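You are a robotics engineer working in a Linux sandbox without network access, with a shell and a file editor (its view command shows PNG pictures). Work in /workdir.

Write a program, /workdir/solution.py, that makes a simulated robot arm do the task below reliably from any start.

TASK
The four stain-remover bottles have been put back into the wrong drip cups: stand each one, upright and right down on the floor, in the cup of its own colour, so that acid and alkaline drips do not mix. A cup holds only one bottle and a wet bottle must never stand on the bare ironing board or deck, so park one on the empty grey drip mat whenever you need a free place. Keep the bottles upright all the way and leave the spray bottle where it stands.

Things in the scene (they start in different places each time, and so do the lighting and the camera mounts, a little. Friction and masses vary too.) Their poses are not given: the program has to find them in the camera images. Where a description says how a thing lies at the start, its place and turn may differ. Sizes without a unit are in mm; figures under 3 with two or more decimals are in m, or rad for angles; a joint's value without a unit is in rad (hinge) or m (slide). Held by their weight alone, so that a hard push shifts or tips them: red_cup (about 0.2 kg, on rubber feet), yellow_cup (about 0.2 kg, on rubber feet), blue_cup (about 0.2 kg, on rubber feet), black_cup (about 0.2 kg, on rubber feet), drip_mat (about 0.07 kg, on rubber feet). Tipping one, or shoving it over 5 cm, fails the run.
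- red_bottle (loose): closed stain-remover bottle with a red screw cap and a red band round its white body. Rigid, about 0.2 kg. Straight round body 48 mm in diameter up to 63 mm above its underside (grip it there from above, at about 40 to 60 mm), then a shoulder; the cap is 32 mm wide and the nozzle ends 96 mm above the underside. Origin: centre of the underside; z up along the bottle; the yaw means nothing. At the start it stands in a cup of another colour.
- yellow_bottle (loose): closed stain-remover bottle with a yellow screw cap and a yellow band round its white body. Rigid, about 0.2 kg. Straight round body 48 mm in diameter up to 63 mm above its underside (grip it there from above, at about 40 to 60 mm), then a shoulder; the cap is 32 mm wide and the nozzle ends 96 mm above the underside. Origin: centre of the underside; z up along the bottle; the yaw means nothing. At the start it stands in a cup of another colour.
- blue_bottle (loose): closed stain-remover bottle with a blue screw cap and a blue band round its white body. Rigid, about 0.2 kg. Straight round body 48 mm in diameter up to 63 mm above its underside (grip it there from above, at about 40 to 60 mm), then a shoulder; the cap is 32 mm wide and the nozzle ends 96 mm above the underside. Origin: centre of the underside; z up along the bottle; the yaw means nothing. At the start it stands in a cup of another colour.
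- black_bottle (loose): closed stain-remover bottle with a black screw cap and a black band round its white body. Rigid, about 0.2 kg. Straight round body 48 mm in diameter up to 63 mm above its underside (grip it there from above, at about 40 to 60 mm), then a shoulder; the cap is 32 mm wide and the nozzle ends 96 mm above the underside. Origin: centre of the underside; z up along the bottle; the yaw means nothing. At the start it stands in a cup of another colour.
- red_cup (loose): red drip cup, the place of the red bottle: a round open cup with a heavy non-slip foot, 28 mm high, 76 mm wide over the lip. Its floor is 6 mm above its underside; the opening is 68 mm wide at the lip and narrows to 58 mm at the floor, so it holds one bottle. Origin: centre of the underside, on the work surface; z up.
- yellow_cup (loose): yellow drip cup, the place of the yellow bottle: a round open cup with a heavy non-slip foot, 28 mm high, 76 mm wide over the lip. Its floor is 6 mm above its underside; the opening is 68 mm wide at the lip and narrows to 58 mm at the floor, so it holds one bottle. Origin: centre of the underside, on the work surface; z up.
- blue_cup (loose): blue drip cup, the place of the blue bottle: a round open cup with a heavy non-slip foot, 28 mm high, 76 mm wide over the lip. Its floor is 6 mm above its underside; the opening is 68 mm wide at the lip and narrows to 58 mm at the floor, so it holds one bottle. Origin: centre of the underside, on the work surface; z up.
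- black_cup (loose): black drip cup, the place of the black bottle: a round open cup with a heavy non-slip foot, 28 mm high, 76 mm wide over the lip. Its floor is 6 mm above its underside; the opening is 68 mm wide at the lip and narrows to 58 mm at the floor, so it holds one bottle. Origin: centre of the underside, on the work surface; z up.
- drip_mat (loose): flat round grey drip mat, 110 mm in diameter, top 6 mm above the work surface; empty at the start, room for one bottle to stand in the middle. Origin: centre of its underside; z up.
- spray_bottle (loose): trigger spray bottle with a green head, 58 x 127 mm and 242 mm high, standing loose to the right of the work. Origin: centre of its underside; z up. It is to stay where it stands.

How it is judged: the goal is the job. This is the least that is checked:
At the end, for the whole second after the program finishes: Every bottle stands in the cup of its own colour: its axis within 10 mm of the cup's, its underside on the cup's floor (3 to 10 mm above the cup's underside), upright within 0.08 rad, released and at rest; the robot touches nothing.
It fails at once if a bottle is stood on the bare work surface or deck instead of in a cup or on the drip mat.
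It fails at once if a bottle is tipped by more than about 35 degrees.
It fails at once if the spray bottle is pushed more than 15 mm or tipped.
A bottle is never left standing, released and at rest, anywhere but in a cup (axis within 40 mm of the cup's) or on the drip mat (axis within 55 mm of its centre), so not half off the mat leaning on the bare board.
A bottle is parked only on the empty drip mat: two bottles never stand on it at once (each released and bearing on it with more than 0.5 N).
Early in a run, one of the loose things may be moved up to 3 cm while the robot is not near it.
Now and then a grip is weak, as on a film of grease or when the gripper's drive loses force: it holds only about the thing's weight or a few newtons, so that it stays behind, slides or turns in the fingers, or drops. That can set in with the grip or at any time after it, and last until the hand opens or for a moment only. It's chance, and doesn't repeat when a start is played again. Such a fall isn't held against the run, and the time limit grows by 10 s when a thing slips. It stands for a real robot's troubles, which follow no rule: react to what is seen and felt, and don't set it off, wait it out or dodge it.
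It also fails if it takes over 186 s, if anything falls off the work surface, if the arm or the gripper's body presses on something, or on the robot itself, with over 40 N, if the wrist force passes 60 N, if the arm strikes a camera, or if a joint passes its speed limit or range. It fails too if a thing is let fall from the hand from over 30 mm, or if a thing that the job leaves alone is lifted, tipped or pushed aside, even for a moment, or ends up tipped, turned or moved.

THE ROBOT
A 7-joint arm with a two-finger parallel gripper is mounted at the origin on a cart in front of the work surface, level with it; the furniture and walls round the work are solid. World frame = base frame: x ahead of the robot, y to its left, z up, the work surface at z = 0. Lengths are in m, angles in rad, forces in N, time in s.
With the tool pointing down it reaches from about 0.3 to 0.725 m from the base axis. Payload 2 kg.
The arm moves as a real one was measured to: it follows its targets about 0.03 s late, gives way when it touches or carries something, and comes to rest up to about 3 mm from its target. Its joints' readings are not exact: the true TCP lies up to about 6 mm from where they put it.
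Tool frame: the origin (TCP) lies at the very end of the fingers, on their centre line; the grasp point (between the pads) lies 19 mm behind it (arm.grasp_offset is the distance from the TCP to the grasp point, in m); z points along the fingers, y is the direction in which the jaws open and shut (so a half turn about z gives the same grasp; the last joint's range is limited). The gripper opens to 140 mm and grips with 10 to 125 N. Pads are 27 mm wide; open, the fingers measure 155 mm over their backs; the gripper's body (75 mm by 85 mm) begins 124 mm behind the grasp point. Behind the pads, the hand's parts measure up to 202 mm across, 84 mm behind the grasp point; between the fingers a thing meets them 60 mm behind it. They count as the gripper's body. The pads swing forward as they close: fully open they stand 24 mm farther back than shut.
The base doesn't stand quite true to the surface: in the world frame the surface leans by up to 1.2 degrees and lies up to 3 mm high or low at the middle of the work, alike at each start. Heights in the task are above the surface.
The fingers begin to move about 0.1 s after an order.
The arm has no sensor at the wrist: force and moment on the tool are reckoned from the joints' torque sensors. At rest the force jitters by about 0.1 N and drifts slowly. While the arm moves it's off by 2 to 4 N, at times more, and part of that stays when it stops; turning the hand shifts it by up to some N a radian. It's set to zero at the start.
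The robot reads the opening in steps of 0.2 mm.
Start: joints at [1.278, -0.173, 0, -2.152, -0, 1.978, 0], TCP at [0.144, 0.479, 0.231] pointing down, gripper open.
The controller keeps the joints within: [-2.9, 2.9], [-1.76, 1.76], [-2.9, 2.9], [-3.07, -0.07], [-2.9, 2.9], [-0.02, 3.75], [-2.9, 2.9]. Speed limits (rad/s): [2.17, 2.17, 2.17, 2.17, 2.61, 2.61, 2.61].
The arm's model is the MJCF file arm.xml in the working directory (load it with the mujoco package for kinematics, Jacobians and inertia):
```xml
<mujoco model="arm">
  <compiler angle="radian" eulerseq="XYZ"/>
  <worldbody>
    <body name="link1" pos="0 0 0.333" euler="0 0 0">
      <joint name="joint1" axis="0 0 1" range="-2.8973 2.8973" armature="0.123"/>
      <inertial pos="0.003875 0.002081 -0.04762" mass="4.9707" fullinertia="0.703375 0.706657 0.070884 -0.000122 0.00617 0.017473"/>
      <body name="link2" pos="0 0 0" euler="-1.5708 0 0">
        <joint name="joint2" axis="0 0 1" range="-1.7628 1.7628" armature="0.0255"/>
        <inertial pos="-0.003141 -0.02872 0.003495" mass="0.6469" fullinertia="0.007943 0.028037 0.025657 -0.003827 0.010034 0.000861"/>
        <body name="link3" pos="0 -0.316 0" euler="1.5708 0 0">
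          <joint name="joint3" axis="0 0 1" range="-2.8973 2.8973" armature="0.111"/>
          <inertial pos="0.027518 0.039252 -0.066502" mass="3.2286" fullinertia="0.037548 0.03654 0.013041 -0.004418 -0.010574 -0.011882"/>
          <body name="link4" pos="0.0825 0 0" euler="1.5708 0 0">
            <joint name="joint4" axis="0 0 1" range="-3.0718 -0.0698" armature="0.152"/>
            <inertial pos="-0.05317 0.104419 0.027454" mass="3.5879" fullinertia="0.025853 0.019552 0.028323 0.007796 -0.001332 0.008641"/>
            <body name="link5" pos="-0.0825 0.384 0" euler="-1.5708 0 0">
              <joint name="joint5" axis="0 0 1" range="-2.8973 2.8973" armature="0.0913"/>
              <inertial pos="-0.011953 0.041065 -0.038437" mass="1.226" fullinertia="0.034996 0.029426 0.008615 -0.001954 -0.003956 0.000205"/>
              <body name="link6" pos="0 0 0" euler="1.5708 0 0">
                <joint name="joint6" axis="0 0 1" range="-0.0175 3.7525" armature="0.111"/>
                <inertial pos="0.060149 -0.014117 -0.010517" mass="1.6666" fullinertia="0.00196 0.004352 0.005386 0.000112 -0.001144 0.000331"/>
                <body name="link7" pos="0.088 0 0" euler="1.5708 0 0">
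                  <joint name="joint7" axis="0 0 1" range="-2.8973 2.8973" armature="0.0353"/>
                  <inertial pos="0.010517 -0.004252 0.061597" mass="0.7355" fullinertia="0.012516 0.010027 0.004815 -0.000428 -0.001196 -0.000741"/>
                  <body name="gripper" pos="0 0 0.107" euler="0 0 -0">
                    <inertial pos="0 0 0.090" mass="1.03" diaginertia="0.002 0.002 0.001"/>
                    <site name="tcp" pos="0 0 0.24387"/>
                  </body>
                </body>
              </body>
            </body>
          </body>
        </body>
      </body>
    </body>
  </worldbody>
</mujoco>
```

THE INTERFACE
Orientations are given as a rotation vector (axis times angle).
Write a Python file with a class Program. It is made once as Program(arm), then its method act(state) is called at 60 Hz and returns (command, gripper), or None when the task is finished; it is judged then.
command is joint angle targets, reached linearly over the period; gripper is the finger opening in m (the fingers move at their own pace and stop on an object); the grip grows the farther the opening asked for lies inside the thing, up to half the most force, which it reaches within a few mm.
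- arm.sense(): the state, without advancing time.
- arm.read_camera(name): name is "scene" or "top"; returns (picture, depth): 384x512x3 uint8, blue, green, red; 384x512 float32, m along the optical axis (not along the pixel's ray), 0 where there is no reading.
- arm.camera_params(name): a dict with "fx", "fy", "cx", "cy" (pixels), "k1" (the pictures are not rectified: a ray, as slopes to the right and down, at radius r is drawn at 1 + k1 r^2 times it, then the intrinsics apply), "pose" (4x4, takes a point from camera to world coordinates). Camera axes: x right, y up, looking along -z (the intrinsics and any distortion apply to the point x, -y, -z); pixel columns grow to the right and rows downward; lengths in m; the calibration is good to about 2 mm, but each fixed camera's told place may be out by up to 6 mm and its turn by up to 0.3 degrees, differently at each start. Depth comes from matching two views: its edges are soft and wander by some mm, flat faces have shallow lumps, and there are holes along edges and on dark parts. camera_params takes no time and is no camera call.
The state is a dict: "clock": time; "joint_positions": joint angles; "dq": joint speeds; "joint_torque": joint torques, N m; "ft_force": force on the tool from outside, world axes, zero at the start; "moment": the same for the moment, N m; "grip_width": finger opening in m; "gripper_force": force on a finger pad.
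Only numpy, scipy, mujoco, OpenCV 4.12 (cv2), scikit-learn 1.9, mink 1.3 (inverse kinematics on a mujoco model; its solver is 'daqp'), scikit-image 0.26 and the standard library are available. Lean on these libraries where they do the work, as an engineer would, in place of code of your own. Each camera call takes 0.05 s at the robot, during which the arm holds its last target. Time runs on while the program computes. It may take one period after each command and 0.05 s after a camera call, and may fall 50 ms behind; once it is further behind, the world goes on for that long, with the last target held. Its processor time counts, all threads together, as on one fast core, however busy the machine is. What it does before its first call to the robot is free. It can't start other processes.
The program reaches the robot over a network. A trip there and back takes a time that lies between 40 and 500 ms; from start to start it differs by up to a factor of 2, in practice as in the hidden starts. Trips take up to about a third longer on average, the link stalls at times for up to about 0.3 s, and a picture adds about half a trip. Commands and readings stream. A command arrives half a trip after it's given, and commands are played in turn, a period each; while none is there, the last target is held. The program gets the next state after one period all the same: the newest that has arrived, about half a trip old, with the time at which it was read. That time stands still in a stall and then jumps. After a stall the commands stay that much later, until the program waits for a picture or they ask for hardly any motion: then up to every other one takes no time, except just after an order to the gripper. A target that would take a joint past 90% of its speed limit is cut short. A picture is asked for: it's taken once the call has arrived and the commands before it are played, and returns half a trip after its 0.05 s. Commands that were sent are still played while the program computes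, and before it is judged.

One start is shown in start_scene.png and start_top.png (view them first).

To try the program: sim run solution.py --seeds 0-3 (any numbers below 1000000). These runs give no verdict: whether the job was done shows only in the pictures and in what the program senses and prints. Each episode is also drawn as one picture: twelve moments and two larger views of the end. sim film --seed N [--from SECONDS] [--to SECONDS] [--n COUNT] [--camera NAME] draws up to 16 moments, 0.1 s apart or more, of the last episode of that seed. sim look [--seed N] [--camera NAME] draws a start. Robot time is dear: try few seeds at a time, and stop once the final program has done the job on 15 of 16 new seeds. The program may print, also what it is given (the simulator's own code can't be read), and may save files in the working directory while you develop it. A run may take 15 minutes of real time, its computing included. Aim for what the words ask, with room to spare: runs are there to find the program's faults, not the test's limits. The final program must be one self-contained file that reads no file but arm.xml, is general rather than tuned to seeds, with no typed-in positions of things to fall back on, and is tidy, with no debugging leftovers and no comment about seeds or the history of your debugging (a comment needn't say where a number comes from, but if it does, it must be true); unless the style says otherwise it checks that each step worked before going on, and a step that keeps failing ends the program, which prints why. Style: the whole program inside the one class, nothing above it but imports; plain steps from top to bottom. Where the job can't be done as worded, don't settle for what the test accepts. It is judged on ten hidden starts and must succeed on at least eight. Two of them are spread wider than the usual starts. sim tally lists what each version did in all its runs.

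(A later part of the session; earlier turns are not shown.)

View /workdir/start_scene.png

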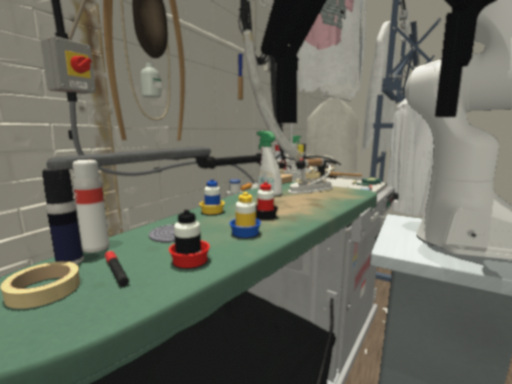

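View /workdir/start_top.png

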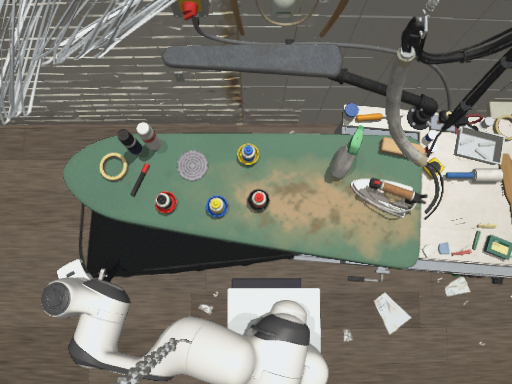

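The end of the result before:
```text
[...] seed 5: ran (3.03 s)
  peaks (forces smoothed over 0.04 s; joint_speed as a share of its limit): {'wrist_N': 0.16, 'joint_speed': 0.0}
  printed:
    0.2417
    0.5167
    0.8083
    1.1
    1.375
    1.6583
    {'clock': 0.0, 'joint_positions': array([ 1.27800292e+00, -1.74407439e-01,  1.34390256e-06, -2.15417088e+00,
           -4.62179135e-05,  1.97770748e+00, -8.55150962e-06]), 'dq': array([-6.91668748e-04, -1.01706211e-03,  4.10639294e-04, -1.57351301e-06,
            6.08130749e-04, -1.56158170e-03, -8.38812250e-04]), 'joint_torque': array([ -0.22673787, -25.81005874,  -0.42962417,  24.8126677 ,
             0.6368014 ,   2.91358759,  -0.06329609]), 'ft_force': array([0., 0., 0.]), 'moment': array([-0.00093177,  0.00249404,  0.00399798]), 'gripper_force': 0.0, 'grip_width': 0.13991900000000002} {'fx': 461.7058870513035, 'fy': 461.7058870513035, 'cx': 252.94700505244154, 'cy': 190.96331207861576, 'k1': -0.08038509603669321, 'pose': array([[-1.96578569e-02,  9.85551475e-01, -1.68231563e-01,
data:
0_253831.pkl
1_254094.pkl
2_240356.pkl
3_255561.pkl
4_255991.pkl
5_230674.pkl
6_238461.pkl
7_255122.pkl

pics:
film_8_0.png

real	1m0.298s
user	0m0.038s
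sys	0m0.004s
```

```bash
cd /workdir; cat > lib.py <<'E'
import numpy as np, pickle, glob, cv2
def load(i): return pickle.load(open(sorted(glob.glob('/workdir/data/%d_*.pkl'%i))[0],'rb'))
def rays(p):
    u,v=np.meshgrid(np.arange(512),np.arange(384))
    xd=(u-p['cx'])/p['fx']; yd=(v-p['cy'])/p['fy']
    x,y=xd.copy(),yd.copy()
    for _ in range(8):
        f=1+p['k1']*(x*x+y*y); x,y=xd/f,yd/f
    return np.dstack([x,-y,-np.ones_like(x)])@p['pose'][:3,:3].T
def cloud(p,d): return p['pose'][:3,3]+rays(p)*d[...,None]
E
cat > v.py <<'E'
from lib import *
T=[];S=[]
for i in range(8):
    d=load(i)
    T.append(cv2.resize(d['top'][0][0][100:280,50:450],None,fx=2,fy=2,interpolation=cv2.INTER_CUBIC))
    S.append(cv2.resize(d['scene'][0][0][120:300,0:400],None,fx=2,fy=2,interpolation=cv2.INTER_CUBIC))
cv2.imwrite('a.png',np.vstack([np.hstack(T[i:i+2]) for i in range(0,8,2)]))
cv2.imwrite('b.png',np.vstack([np.hstack(S[i:i+2]) for i in range(0,8,2)]))
d=load(1);o=[]
for c,(a,b,e,f) in (('top',(125,235,130,300)),('scene',(170,280,130,300))):
    im,dep=d[c][0]; P=cloud(d[c+'_p'],dep)
    z=cv2.applyColorMap(np.clip((P[...,2]+.02)/.13*255,0,255).astype(np.uint8),cv2.COLORMAP_TURBO); z[dep==0]=0
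    o.append(cv2.resize(np.hstack([im[a:b,e:f],z[a:b,e:f]]),None,fx=5,fy=5,interpolation=cv2.INTER_NEAREST))
cv2.imwrite('c.png',np.vstack(o))
E
python3 v.py
```

View /workdir/a.png

View /workdir/b.png

View /workdir/c.png

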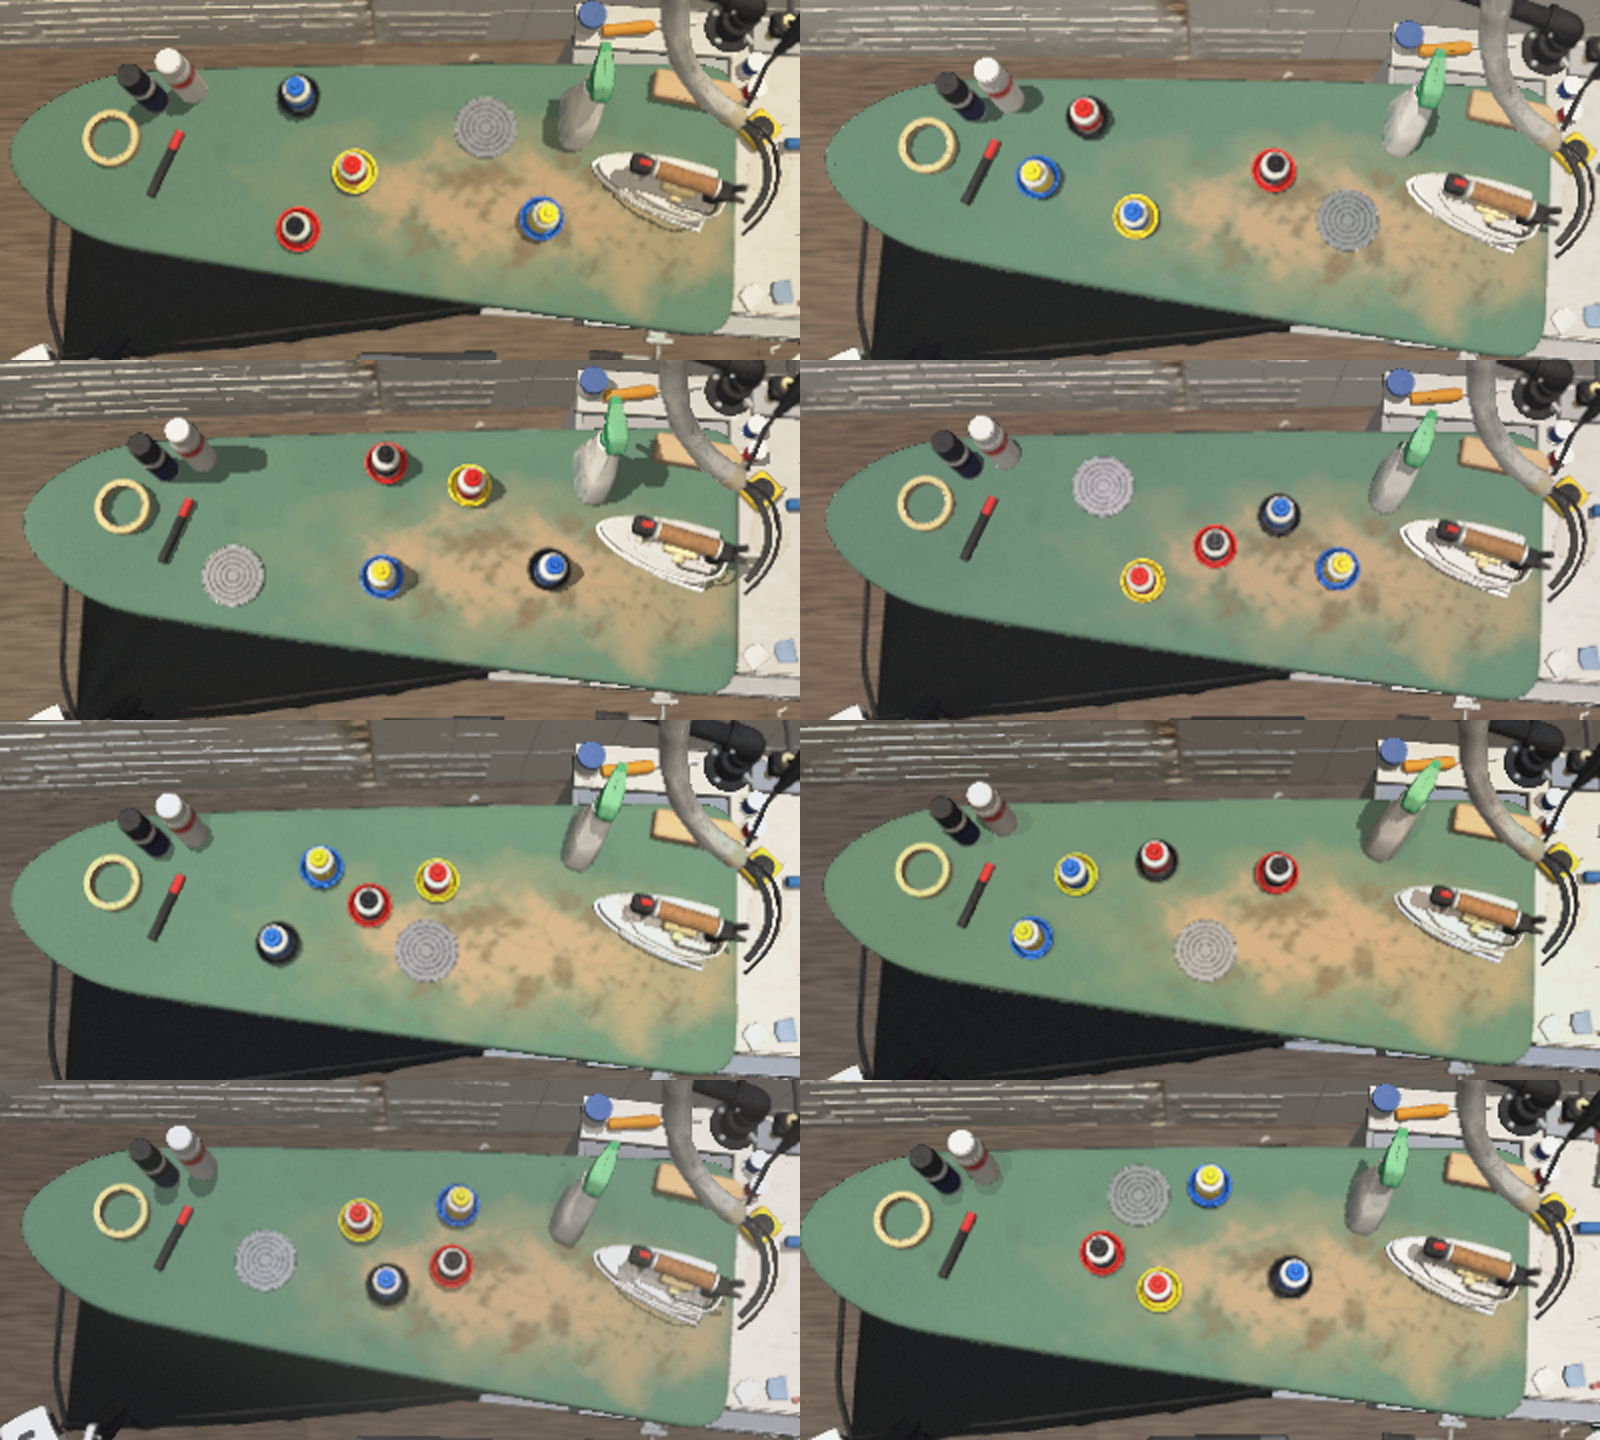

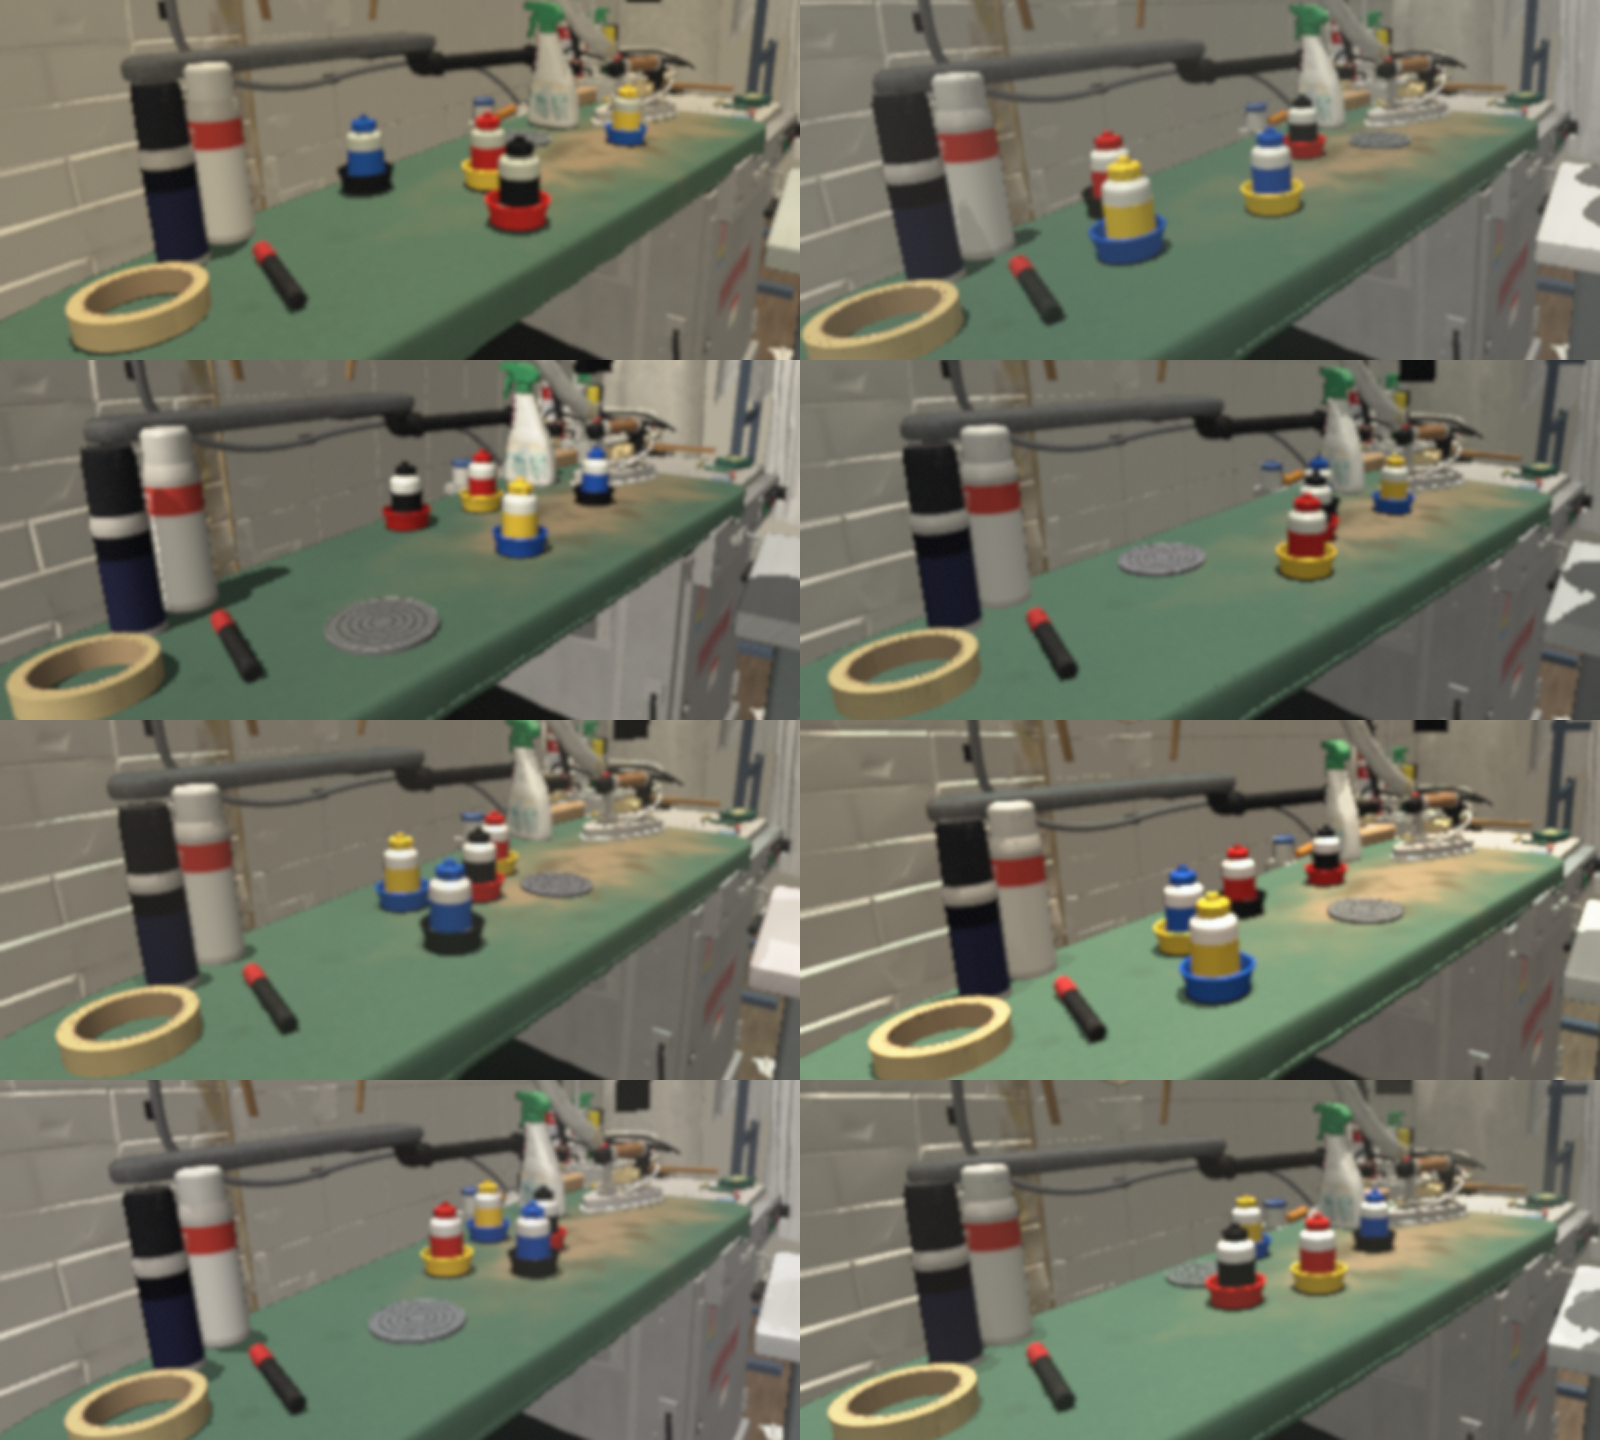

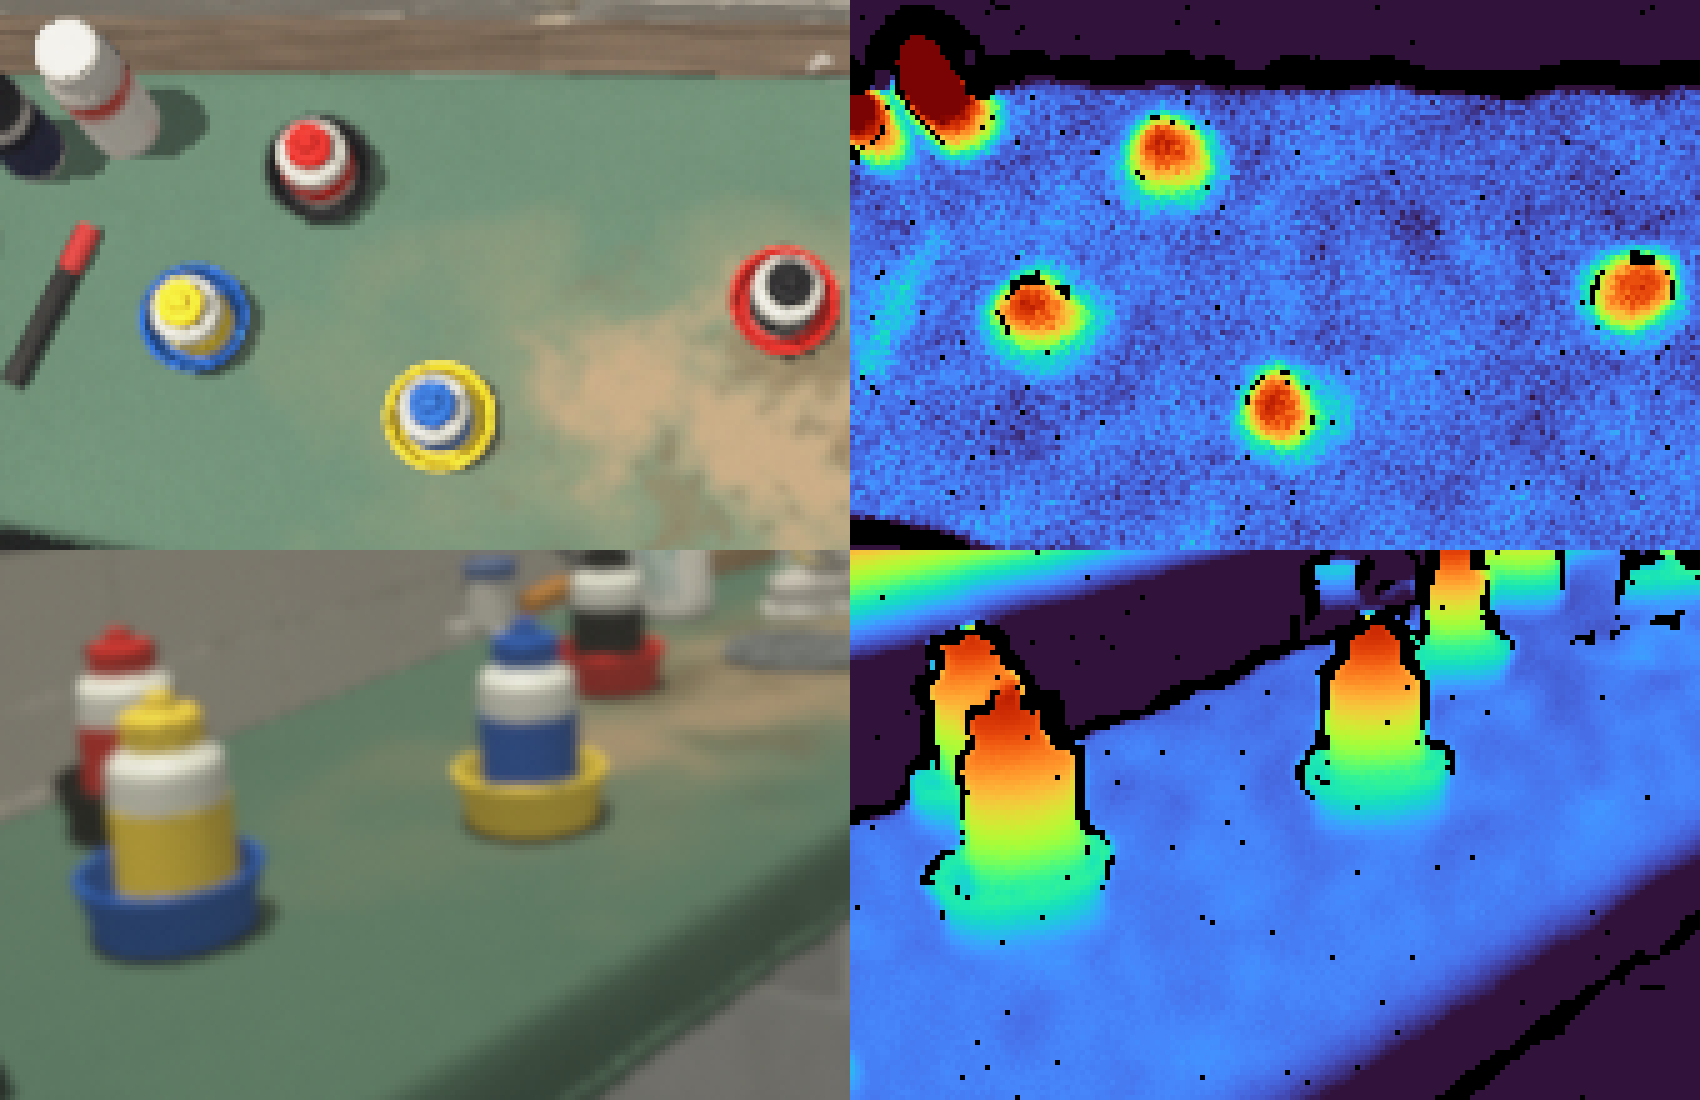

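```bash
cd /workdir; cat > v2.py <<'E'
from lib import *
np.set_printoptions(precision=4,suppress=True,linewidth=150)
for i in range(8):
    d=load(i); s=''
    for c in ('top','scene'):
        im,dep=d[c][0]; P=cloud(d[c+'_p'],dep)
        hsv=cv2.cvtColor(im,cv2.COLOR_BGR2HSV)
        m=(dep>0)&(abs(P[...,2])<.03)&(P[...,0]>.4)&(P[...,0]<.68)&(abs(P[...,1]-.03)<.36)
        Q=P[m]; A=np.c_[Q[:,0]-.53,Q[:,1],np.ones(len(Q))]; k=np.ones(len(Q),bool)
        for _ in range(5):
            w=np.linalg.lstsq(A[k],Q[k,2],rcond=None)[0]; r=Q[:,2]-A@w; k=abs(r)<2.2*r[k].std()
        s+=f'{c} {w} sd {r[k].std():.4f} '
        if c=='top': s+=str(np.median(im[m],0))
    print(i,s, np.abs(d['top'][0][1]-d['top'][1][1])[150:220,200:300].mean(), np.abs(d['top'][0][0].astype(int)-d['top'][1][0]).mean())
d=load(1);im,dep=d['top'][0];P=cloud(d['top_p'],dep)
import matplotlib; matplotlib.use('Agg'); import matplotlib.pyplot as plt
m=(dep>0)&(P[...,2]>-.05); Q=P[m]; Q=Q[np.argsort(Q[:,2])]
plt.figure(figsize=(15,10));plt.scatter(-Q[:,1],Q[:,0],c=Q[:,2],s=5,cmap='turbo',vmax=.7);plt.colorbar();plt.axis('equal');plt.grid();plt.savefig('a.png')
E
python3 v2.py
```

View /workdir/a.png

```text
0 top [-0.0155  0.0046 -0.0046] sd 0.0042 [114. 145. 129.]scene [-0.0037  0.0015 -0.0045] sd 0.0013  0.026324999 0.702392578125
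1 top [-0.01    0.0019 -0.0032] sd 0.0042 [125. 151. 134.]scene [-0.0102  0.0038 -0.0012] sd 0.0016  0.02755119 0.6759965684678819
2 top [-0.0051  0.0016  0.0043] sd 0.0044 [122. 151. 134.]scene [-0.0181  0.0093 -0.007 ] sd 0.0017  0.031385202 0.7081315782335069
3 top [-0.0155 -0.0032  0.003 ] sd 0.0043 [122. 146. 127.]scene [-0.0034 -0.0024  0.0026] sd 0.0014  0.03507695 0.6887732611762153
4 top [-0.0159  0.0042 -0.0005] sd 0.0046 [128. 157. 135.]scene [-0.0085 -0.0029  0.0019] sd 0.0013  0.032272305 0.7149709065755209
5 top [-0.0217 -0.0012 -0.003 ] sd 0.0046 [121. 153. 137.]scene [-0.0142 -0.0034  0.0015] sd 0.0017  0.02676218 0.7304111056857638
6 top [-0.0136  0.0031  0.0012] sd 0.0045 [125. 148. 130.]scene [-0.0083  0.0004  0.0023] sd 0.0017  0.03835109 0.7095947265625
7 top [-0.0112  0.0038 -0.0022] sd 0.0045 [127. 154. 138.]scene [-0.0061  0.0003 -0.0029] sd 0.0014  0.027278809 0.7260979546440972
Traceback (most recent call last):
  File "/workdir/v2.py", line 16, in <module>
    import matplotlib; matplotlib.use('Agg'); import matplotlib.pyplot as plt
    ^^^^^^^^^^^^^^^^^
ModuleNotFoundError: No module named 'matplotlib'
```

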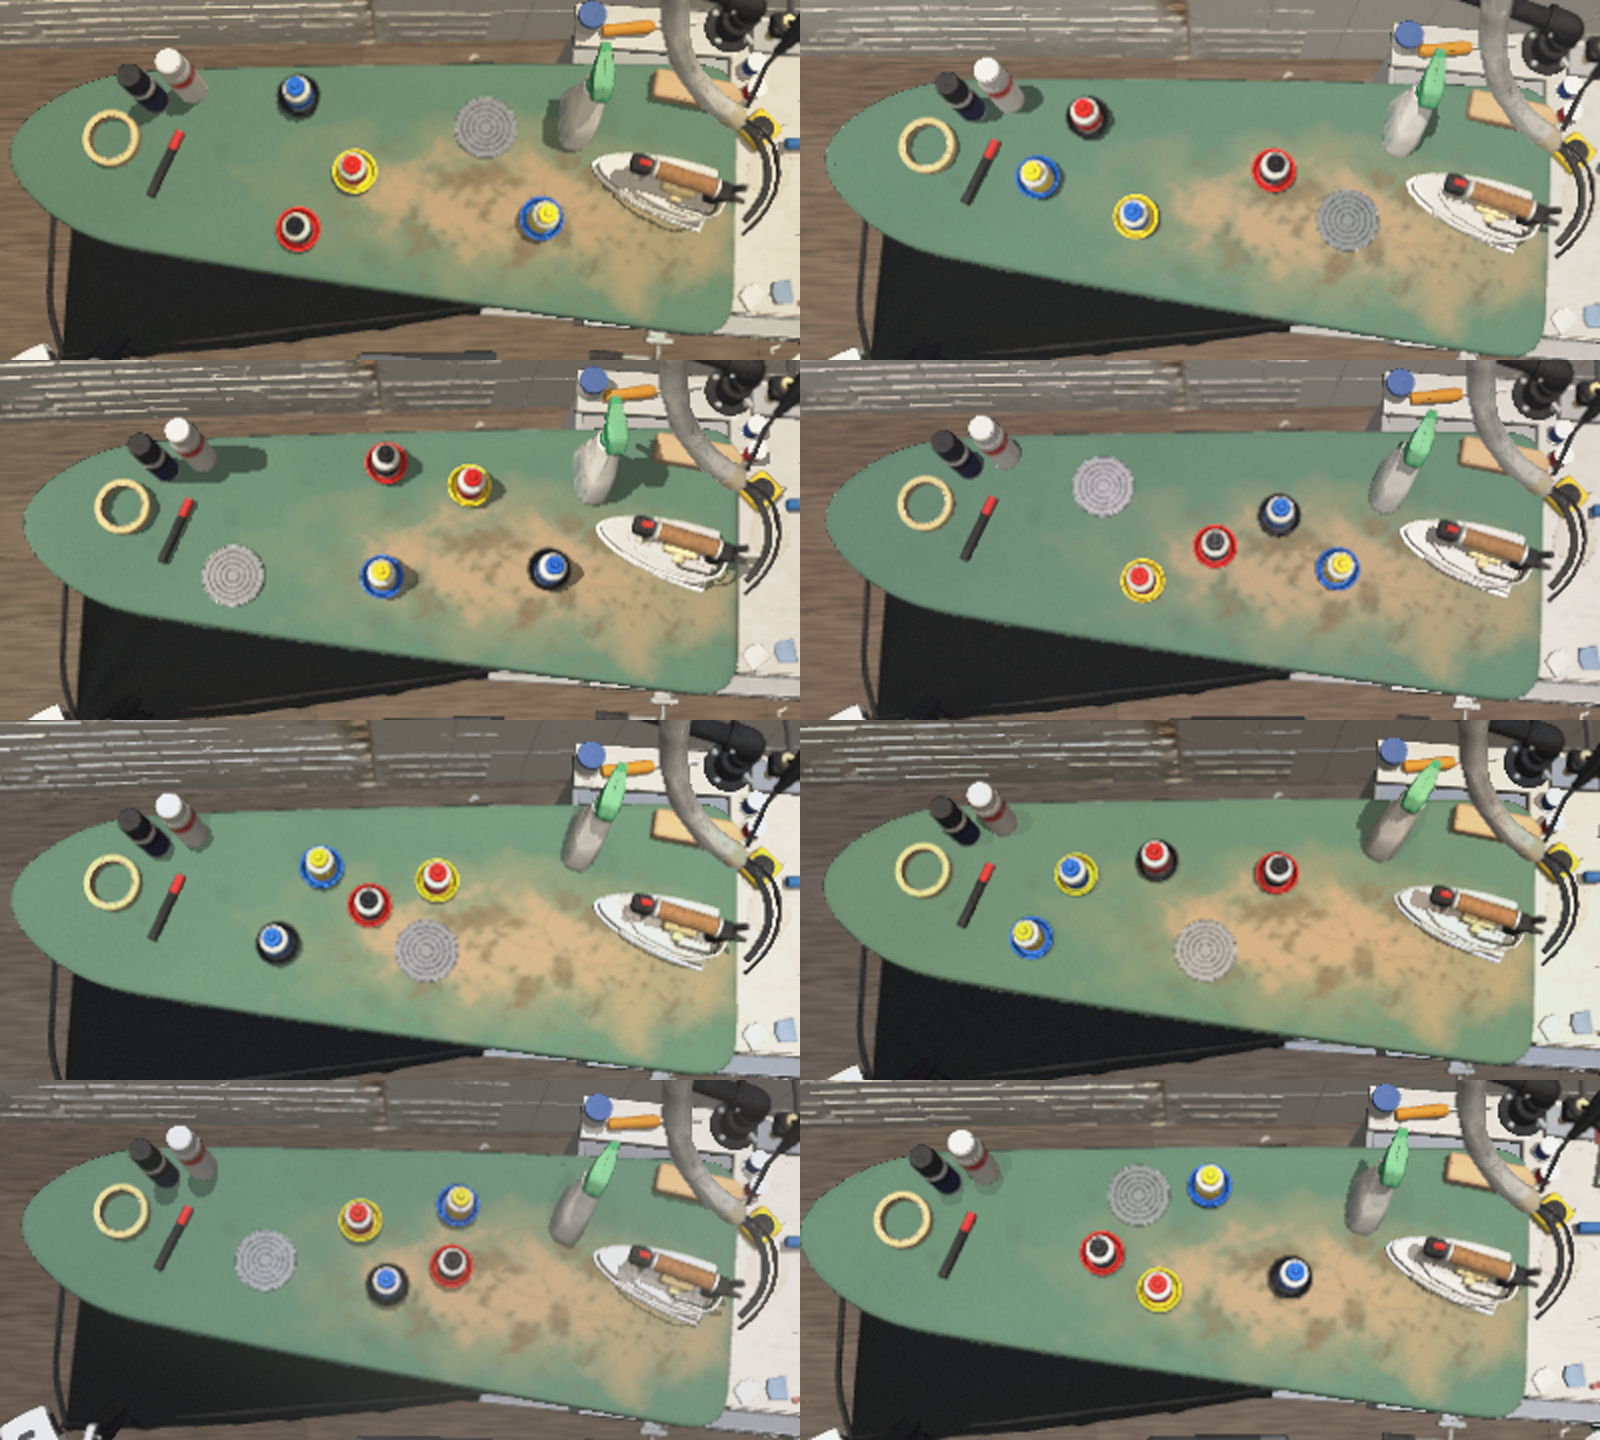

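```bash
cd /workdir; cat > v3.py <<'E'
from lib import *
d=load(1);im,dep=d['top'][0];P=cloud(d['top_p'],dep)
m=(dep>0)&(P[...,2]>-.05); Q=P[m]; Q=Q[np.argsort(Q[:,2])]
col=cv2.applyColorMap(np.clip(Q[:,2]/.6*255,0,255).astype(np.uint8)[:,None],cv2.COLORMAP_TURBO)[:,0]
o=np.full((1100,1600,3),255,np.uint8)
for q,c in zip(Q,col): cv2.circle(o,(int(800-q[1]*1000),int(1100-q[0]*1000)),2,c.tolist(),-1)
for v in np.arange(-8,11):
    cv2.line(o,(800-v*100,0),(800-v*100,1100),(128,128,128));cv2.putText(o,str(v/10),(800-v*100,20),0,.5,(0,0,0))
    cv2.line(o,(0,1100-v*100),(1600,1100-v*100),(128,128,128));cv2.putText(o,str(v/10),(0,1100-v*100),0,.5,(0,0,0))
cv2.imwrite('a.png',o)
E
python3 v3.py
cat > probe.py <<'E'
import numpy as np, pickle, mujoco, mink
from scipy.spatial.transform import Rotation as Rot, Slerp
class Program:
    def __init__(s, arm):
        s.arm=arm; s.m=mujoco.MjModel.from_xml_path('arm.xml'); s.cfg=mink.Configuration(s.m); s.d=mujoco.MjData(s.m)
        s.task=mink.FrameTask('tcp','site',1.,.5); s.post=mink.PostureTask(s.m,cost=[0,0,.02,0,0,0,0]); s.post.set_target(np.zeros(7))
        s.g=s.run(); s.log=[]; s.grip=.14
    def fk(s,q):
        s.d.qpos[:]=q; mujoco.mj_kinematics(s.m,s.d); return s.d.site_xpos[0].copy(),Rot.from_matrix(s.d.site_xmat[0].reshape(3,3))
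    def act(s,st):
        s.st=st
        try: next(s.g)
        except StopIteration: return None
        s.log.append(np.r_[st['clock'],s.p,s.fk(st['joint_positions'])[0],st['ft_force'],st['grip_width'],st['gripper_force'],s.grip])
        return s.cfg.q.copy(),s.grip
    def move(s,p,R,T):
        p0=s.p; sl=Slerp([0,1],Rot.concatenate([s.R,R])); n=int(T*60)
        for i in range(1,n+1):
            u=i/n; u=u**3*(10-15*u+6*u*u); s.p=p0+(np.array(p)-p0)*u; s.R=sl(min(u,1))
            s.task.set_target(mink.SE3.from_rotation_and_translation(mink.SO3.from_matrix(s.R.as_matrix()),s.p))
            for _ in range(2): s.cfg.integrate_inplace(mink.solve_ik(s.cfg,[s.task,s.post],1/60,'daqp',1e-6),1/60)
            yield
    def wait(s,T):
        for _ in range(int(T*60)): yield
    def snap(s):
        yield from s.wait(.5)
        r={c:s.arm.read_camera(c) for c in ('top','scene')}
        yield
        p,R=s.fk(s.st['joint_positions']); r.update(p=p,R=R.as_matrix(),w=s.st['grip_width']); s.shots.append(r)
        print(round(s.st['clock'],2),((p-s.p)*1000).round(1),s.st['ft_force'].round(1),s.cfg.q.round(2),s.st['grip_width'])
    def run(s):
        s.cfg.update(s.st['joint_positions']); s.p,s.R=s.fk(s.cfg.q); s.shots=[]
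        print(s.R.as_matrix().round(2))
        D=lambda yaw:Rot.from_euler('z',yaw)*Rot.from_euler('x',np.pi)
        yield from s.snap()
        s.grip=0
        yield from s.move([.45,.2,.2],D(.4),2)
        for p in ([.5,.15,.15],[.5,-.08,.15]):
            for t in (-.45,.45):
                yield from s.move(p,Rot.from_euler('x',t)*D(0),1.8); yield from s.snap()
        yield from s.move([.5,0,.15],Rot.from_euler('y',-.6)*D(0),1.8); yield from s.snap()
        s.grip=.14
        yield from s.move([.5,0,.15],D(0),1.8); yield from s.snap()
        s.grip=.085
        yield from s.move([.45,.2,.15],D(-.5),1.8); yield from s.snap()
        s.grip=.048
        yield from s.wait(.5); yield from s.snap()
        pickle.dump(dict(shots=s.shots,log=np.array(s.log),top_p=s.arm.camera_params('top'),scene_p=s.arm.camera_params('scene')),open('/workdir/probe_%d.pkl'%int(s.arm.camera_params('top')['pose'][0,3]*1e6),'wb'))
E
sim run probe.py --seeds 0,2 || sim run probe.py --seeds 0; ls
```

View /workdir/a.png

```text
seed 0: ran (24.85 s)
  peaks (forces smoothed over 0.04 s; joint_speed as a share of its limit): {'wrist_N': 1.39, 'joint_speed': 0.48}
  printed:
    [[ 0.29  0.96 -0.  ]
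     [ 0.96 -0.29 -0.  ]
     [-0.    0.   -1.  ]]
    0.88 [-0.1 -0.4 -0.5] [-0.3 -0.3  0.1] [ 1.28 -0.17  0.   -2.15 -0.    1.98  0.  ] 0.13991900000000002
    5.62 [-0.4  0.1 -1.2] [ 2.9 -5.1 -1.2] [ 0.53  0.17 -0.   -1.98 -0.41  1.88  0.7 ] 0.0
    8.34 [-0.3 -0.6 -0.6] [ 4.9 -3.5 -1.2] [ 0.05 -0.05 -0.   -2.3   0.56  2.19 -0.3 ] 0.0
    11.07 [-0.2  0.2 -0.7] [ 4.2 -4.5 -0.2] [ 0.1  -0.05  0.   -2.28 -0.53  2.12  0.41] 0.0
    13.81 [-0.9 -0.4 -1.2] [ 5.1 -3.6 -0. ] [-0.41  0.07 -0.   -2.11  0.45  1.96 -0.63] 0.0
    16.55 [-0.4  0.6 -1. ] [ 3.4 -5.4  2. ] [-0.   -0.45  0.   -2.96 -0.    3.12  0.  ] 0.0
    19.28 [-0.4  1.2 -0.7] [ 3.8 -5.4 -1.1] [-0.   -0.1   0.   -2.29 -0.    2.19  0.  ] 0.13991900000000002
    22.01 [-1.1 -0.2 -0.3] [ 2.9 -7.4 -0.4] [ 0.42 -0.12  0.   -2.31 -0.    2.19  0.92] 0.084959
    23.44 [-1.1 -0.2 -0.3] [ 2.8 -7.2 -0.5] [ 0.42 -0.12  0.   -2.31 -0.    2.19  0.92] 0.04809
seed 2: ran (26.2 s)
  peaks (forces smoothed over 0.04 s; joint_speed as a share of its limit): {'wrist_N': 1.24, 'joint_speed': 0.48}
  printed:
    [[ 0.29  0.96 -0.  ]
     [ 0.96 -0.29 -0.  ]
     [-0.    0.   -1.  ]]
    1.0 [-0.1 -0.4 -0.5] [ 0.1 -0.2  0.2] [ 1.28 -0.17  0.   -2.15 -0.    1.98  0.  ] 0.13991900000000002
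    5.88 [-0.4  0.1 -1.2] [ 0.7 -0.3  2.2] [ 0.53  0.17 -0.   -1.98 -0.41  1.88  0.7 ] 0.0
    8.76 [-0.4 -0.6 -0.6] [-2.5 -1.4 -1.4] [ 0.05 -0.05 -0.   -2.3   0.56  2.19 -0.3 ] 0.0
    11.64 [-0.4  0.2 -1. ] [-1.1 -1.3 -0.3] [ 0.1  -0.05  0.   -2.28 -0.53  2.12  0.41] 0.0
    14.52 [-0.9 -0.4 -1.2] [-1.8 -2.3 -0.9] [-0.41  0.07 -0.   -2.11  0.45  1.96 -0.63] 0.0
    17.4 [-0.4  0.6 -1. ] [-0.7 -1.7 -0.3] [-0.   -0.45  0.   -2.96 -0.    3.12  0.  ] 0.0
    20.28 [-0.1  1.1 -0.8] [-1.8  0.1 -1.4] [-0.   -0.1   0.   -2.29 -0.    2.19  0.  ] 0.13991900000000002
    23.16 [-1.1 -0.2 -0.3] [-1.1 -3.2 -0.4] [ 0.42 -0.12  0.   -2.31 -0.    2.19  0.92] 0.084959
    24.74 [-1.1 -0.2 -0.3] [-1.  -3.2 -0.1] [ 0.42 -0.12  0.   -2.31 -0.    2.19  0.92] 0.04809
seed 0 drawn, picture: /workdir/pics/film_10_0.png
seed 2 drawn, picture: /workdir/pics/film_10_2.png
2 run
a.png
arm.xml
b.png
c.png
cap.py
data
lib.py
pics
probe.py
probe_240356.pkl
probe_254094.pkl
start_scene.png
start_top.png
v.py
v2.py
v3.py
```

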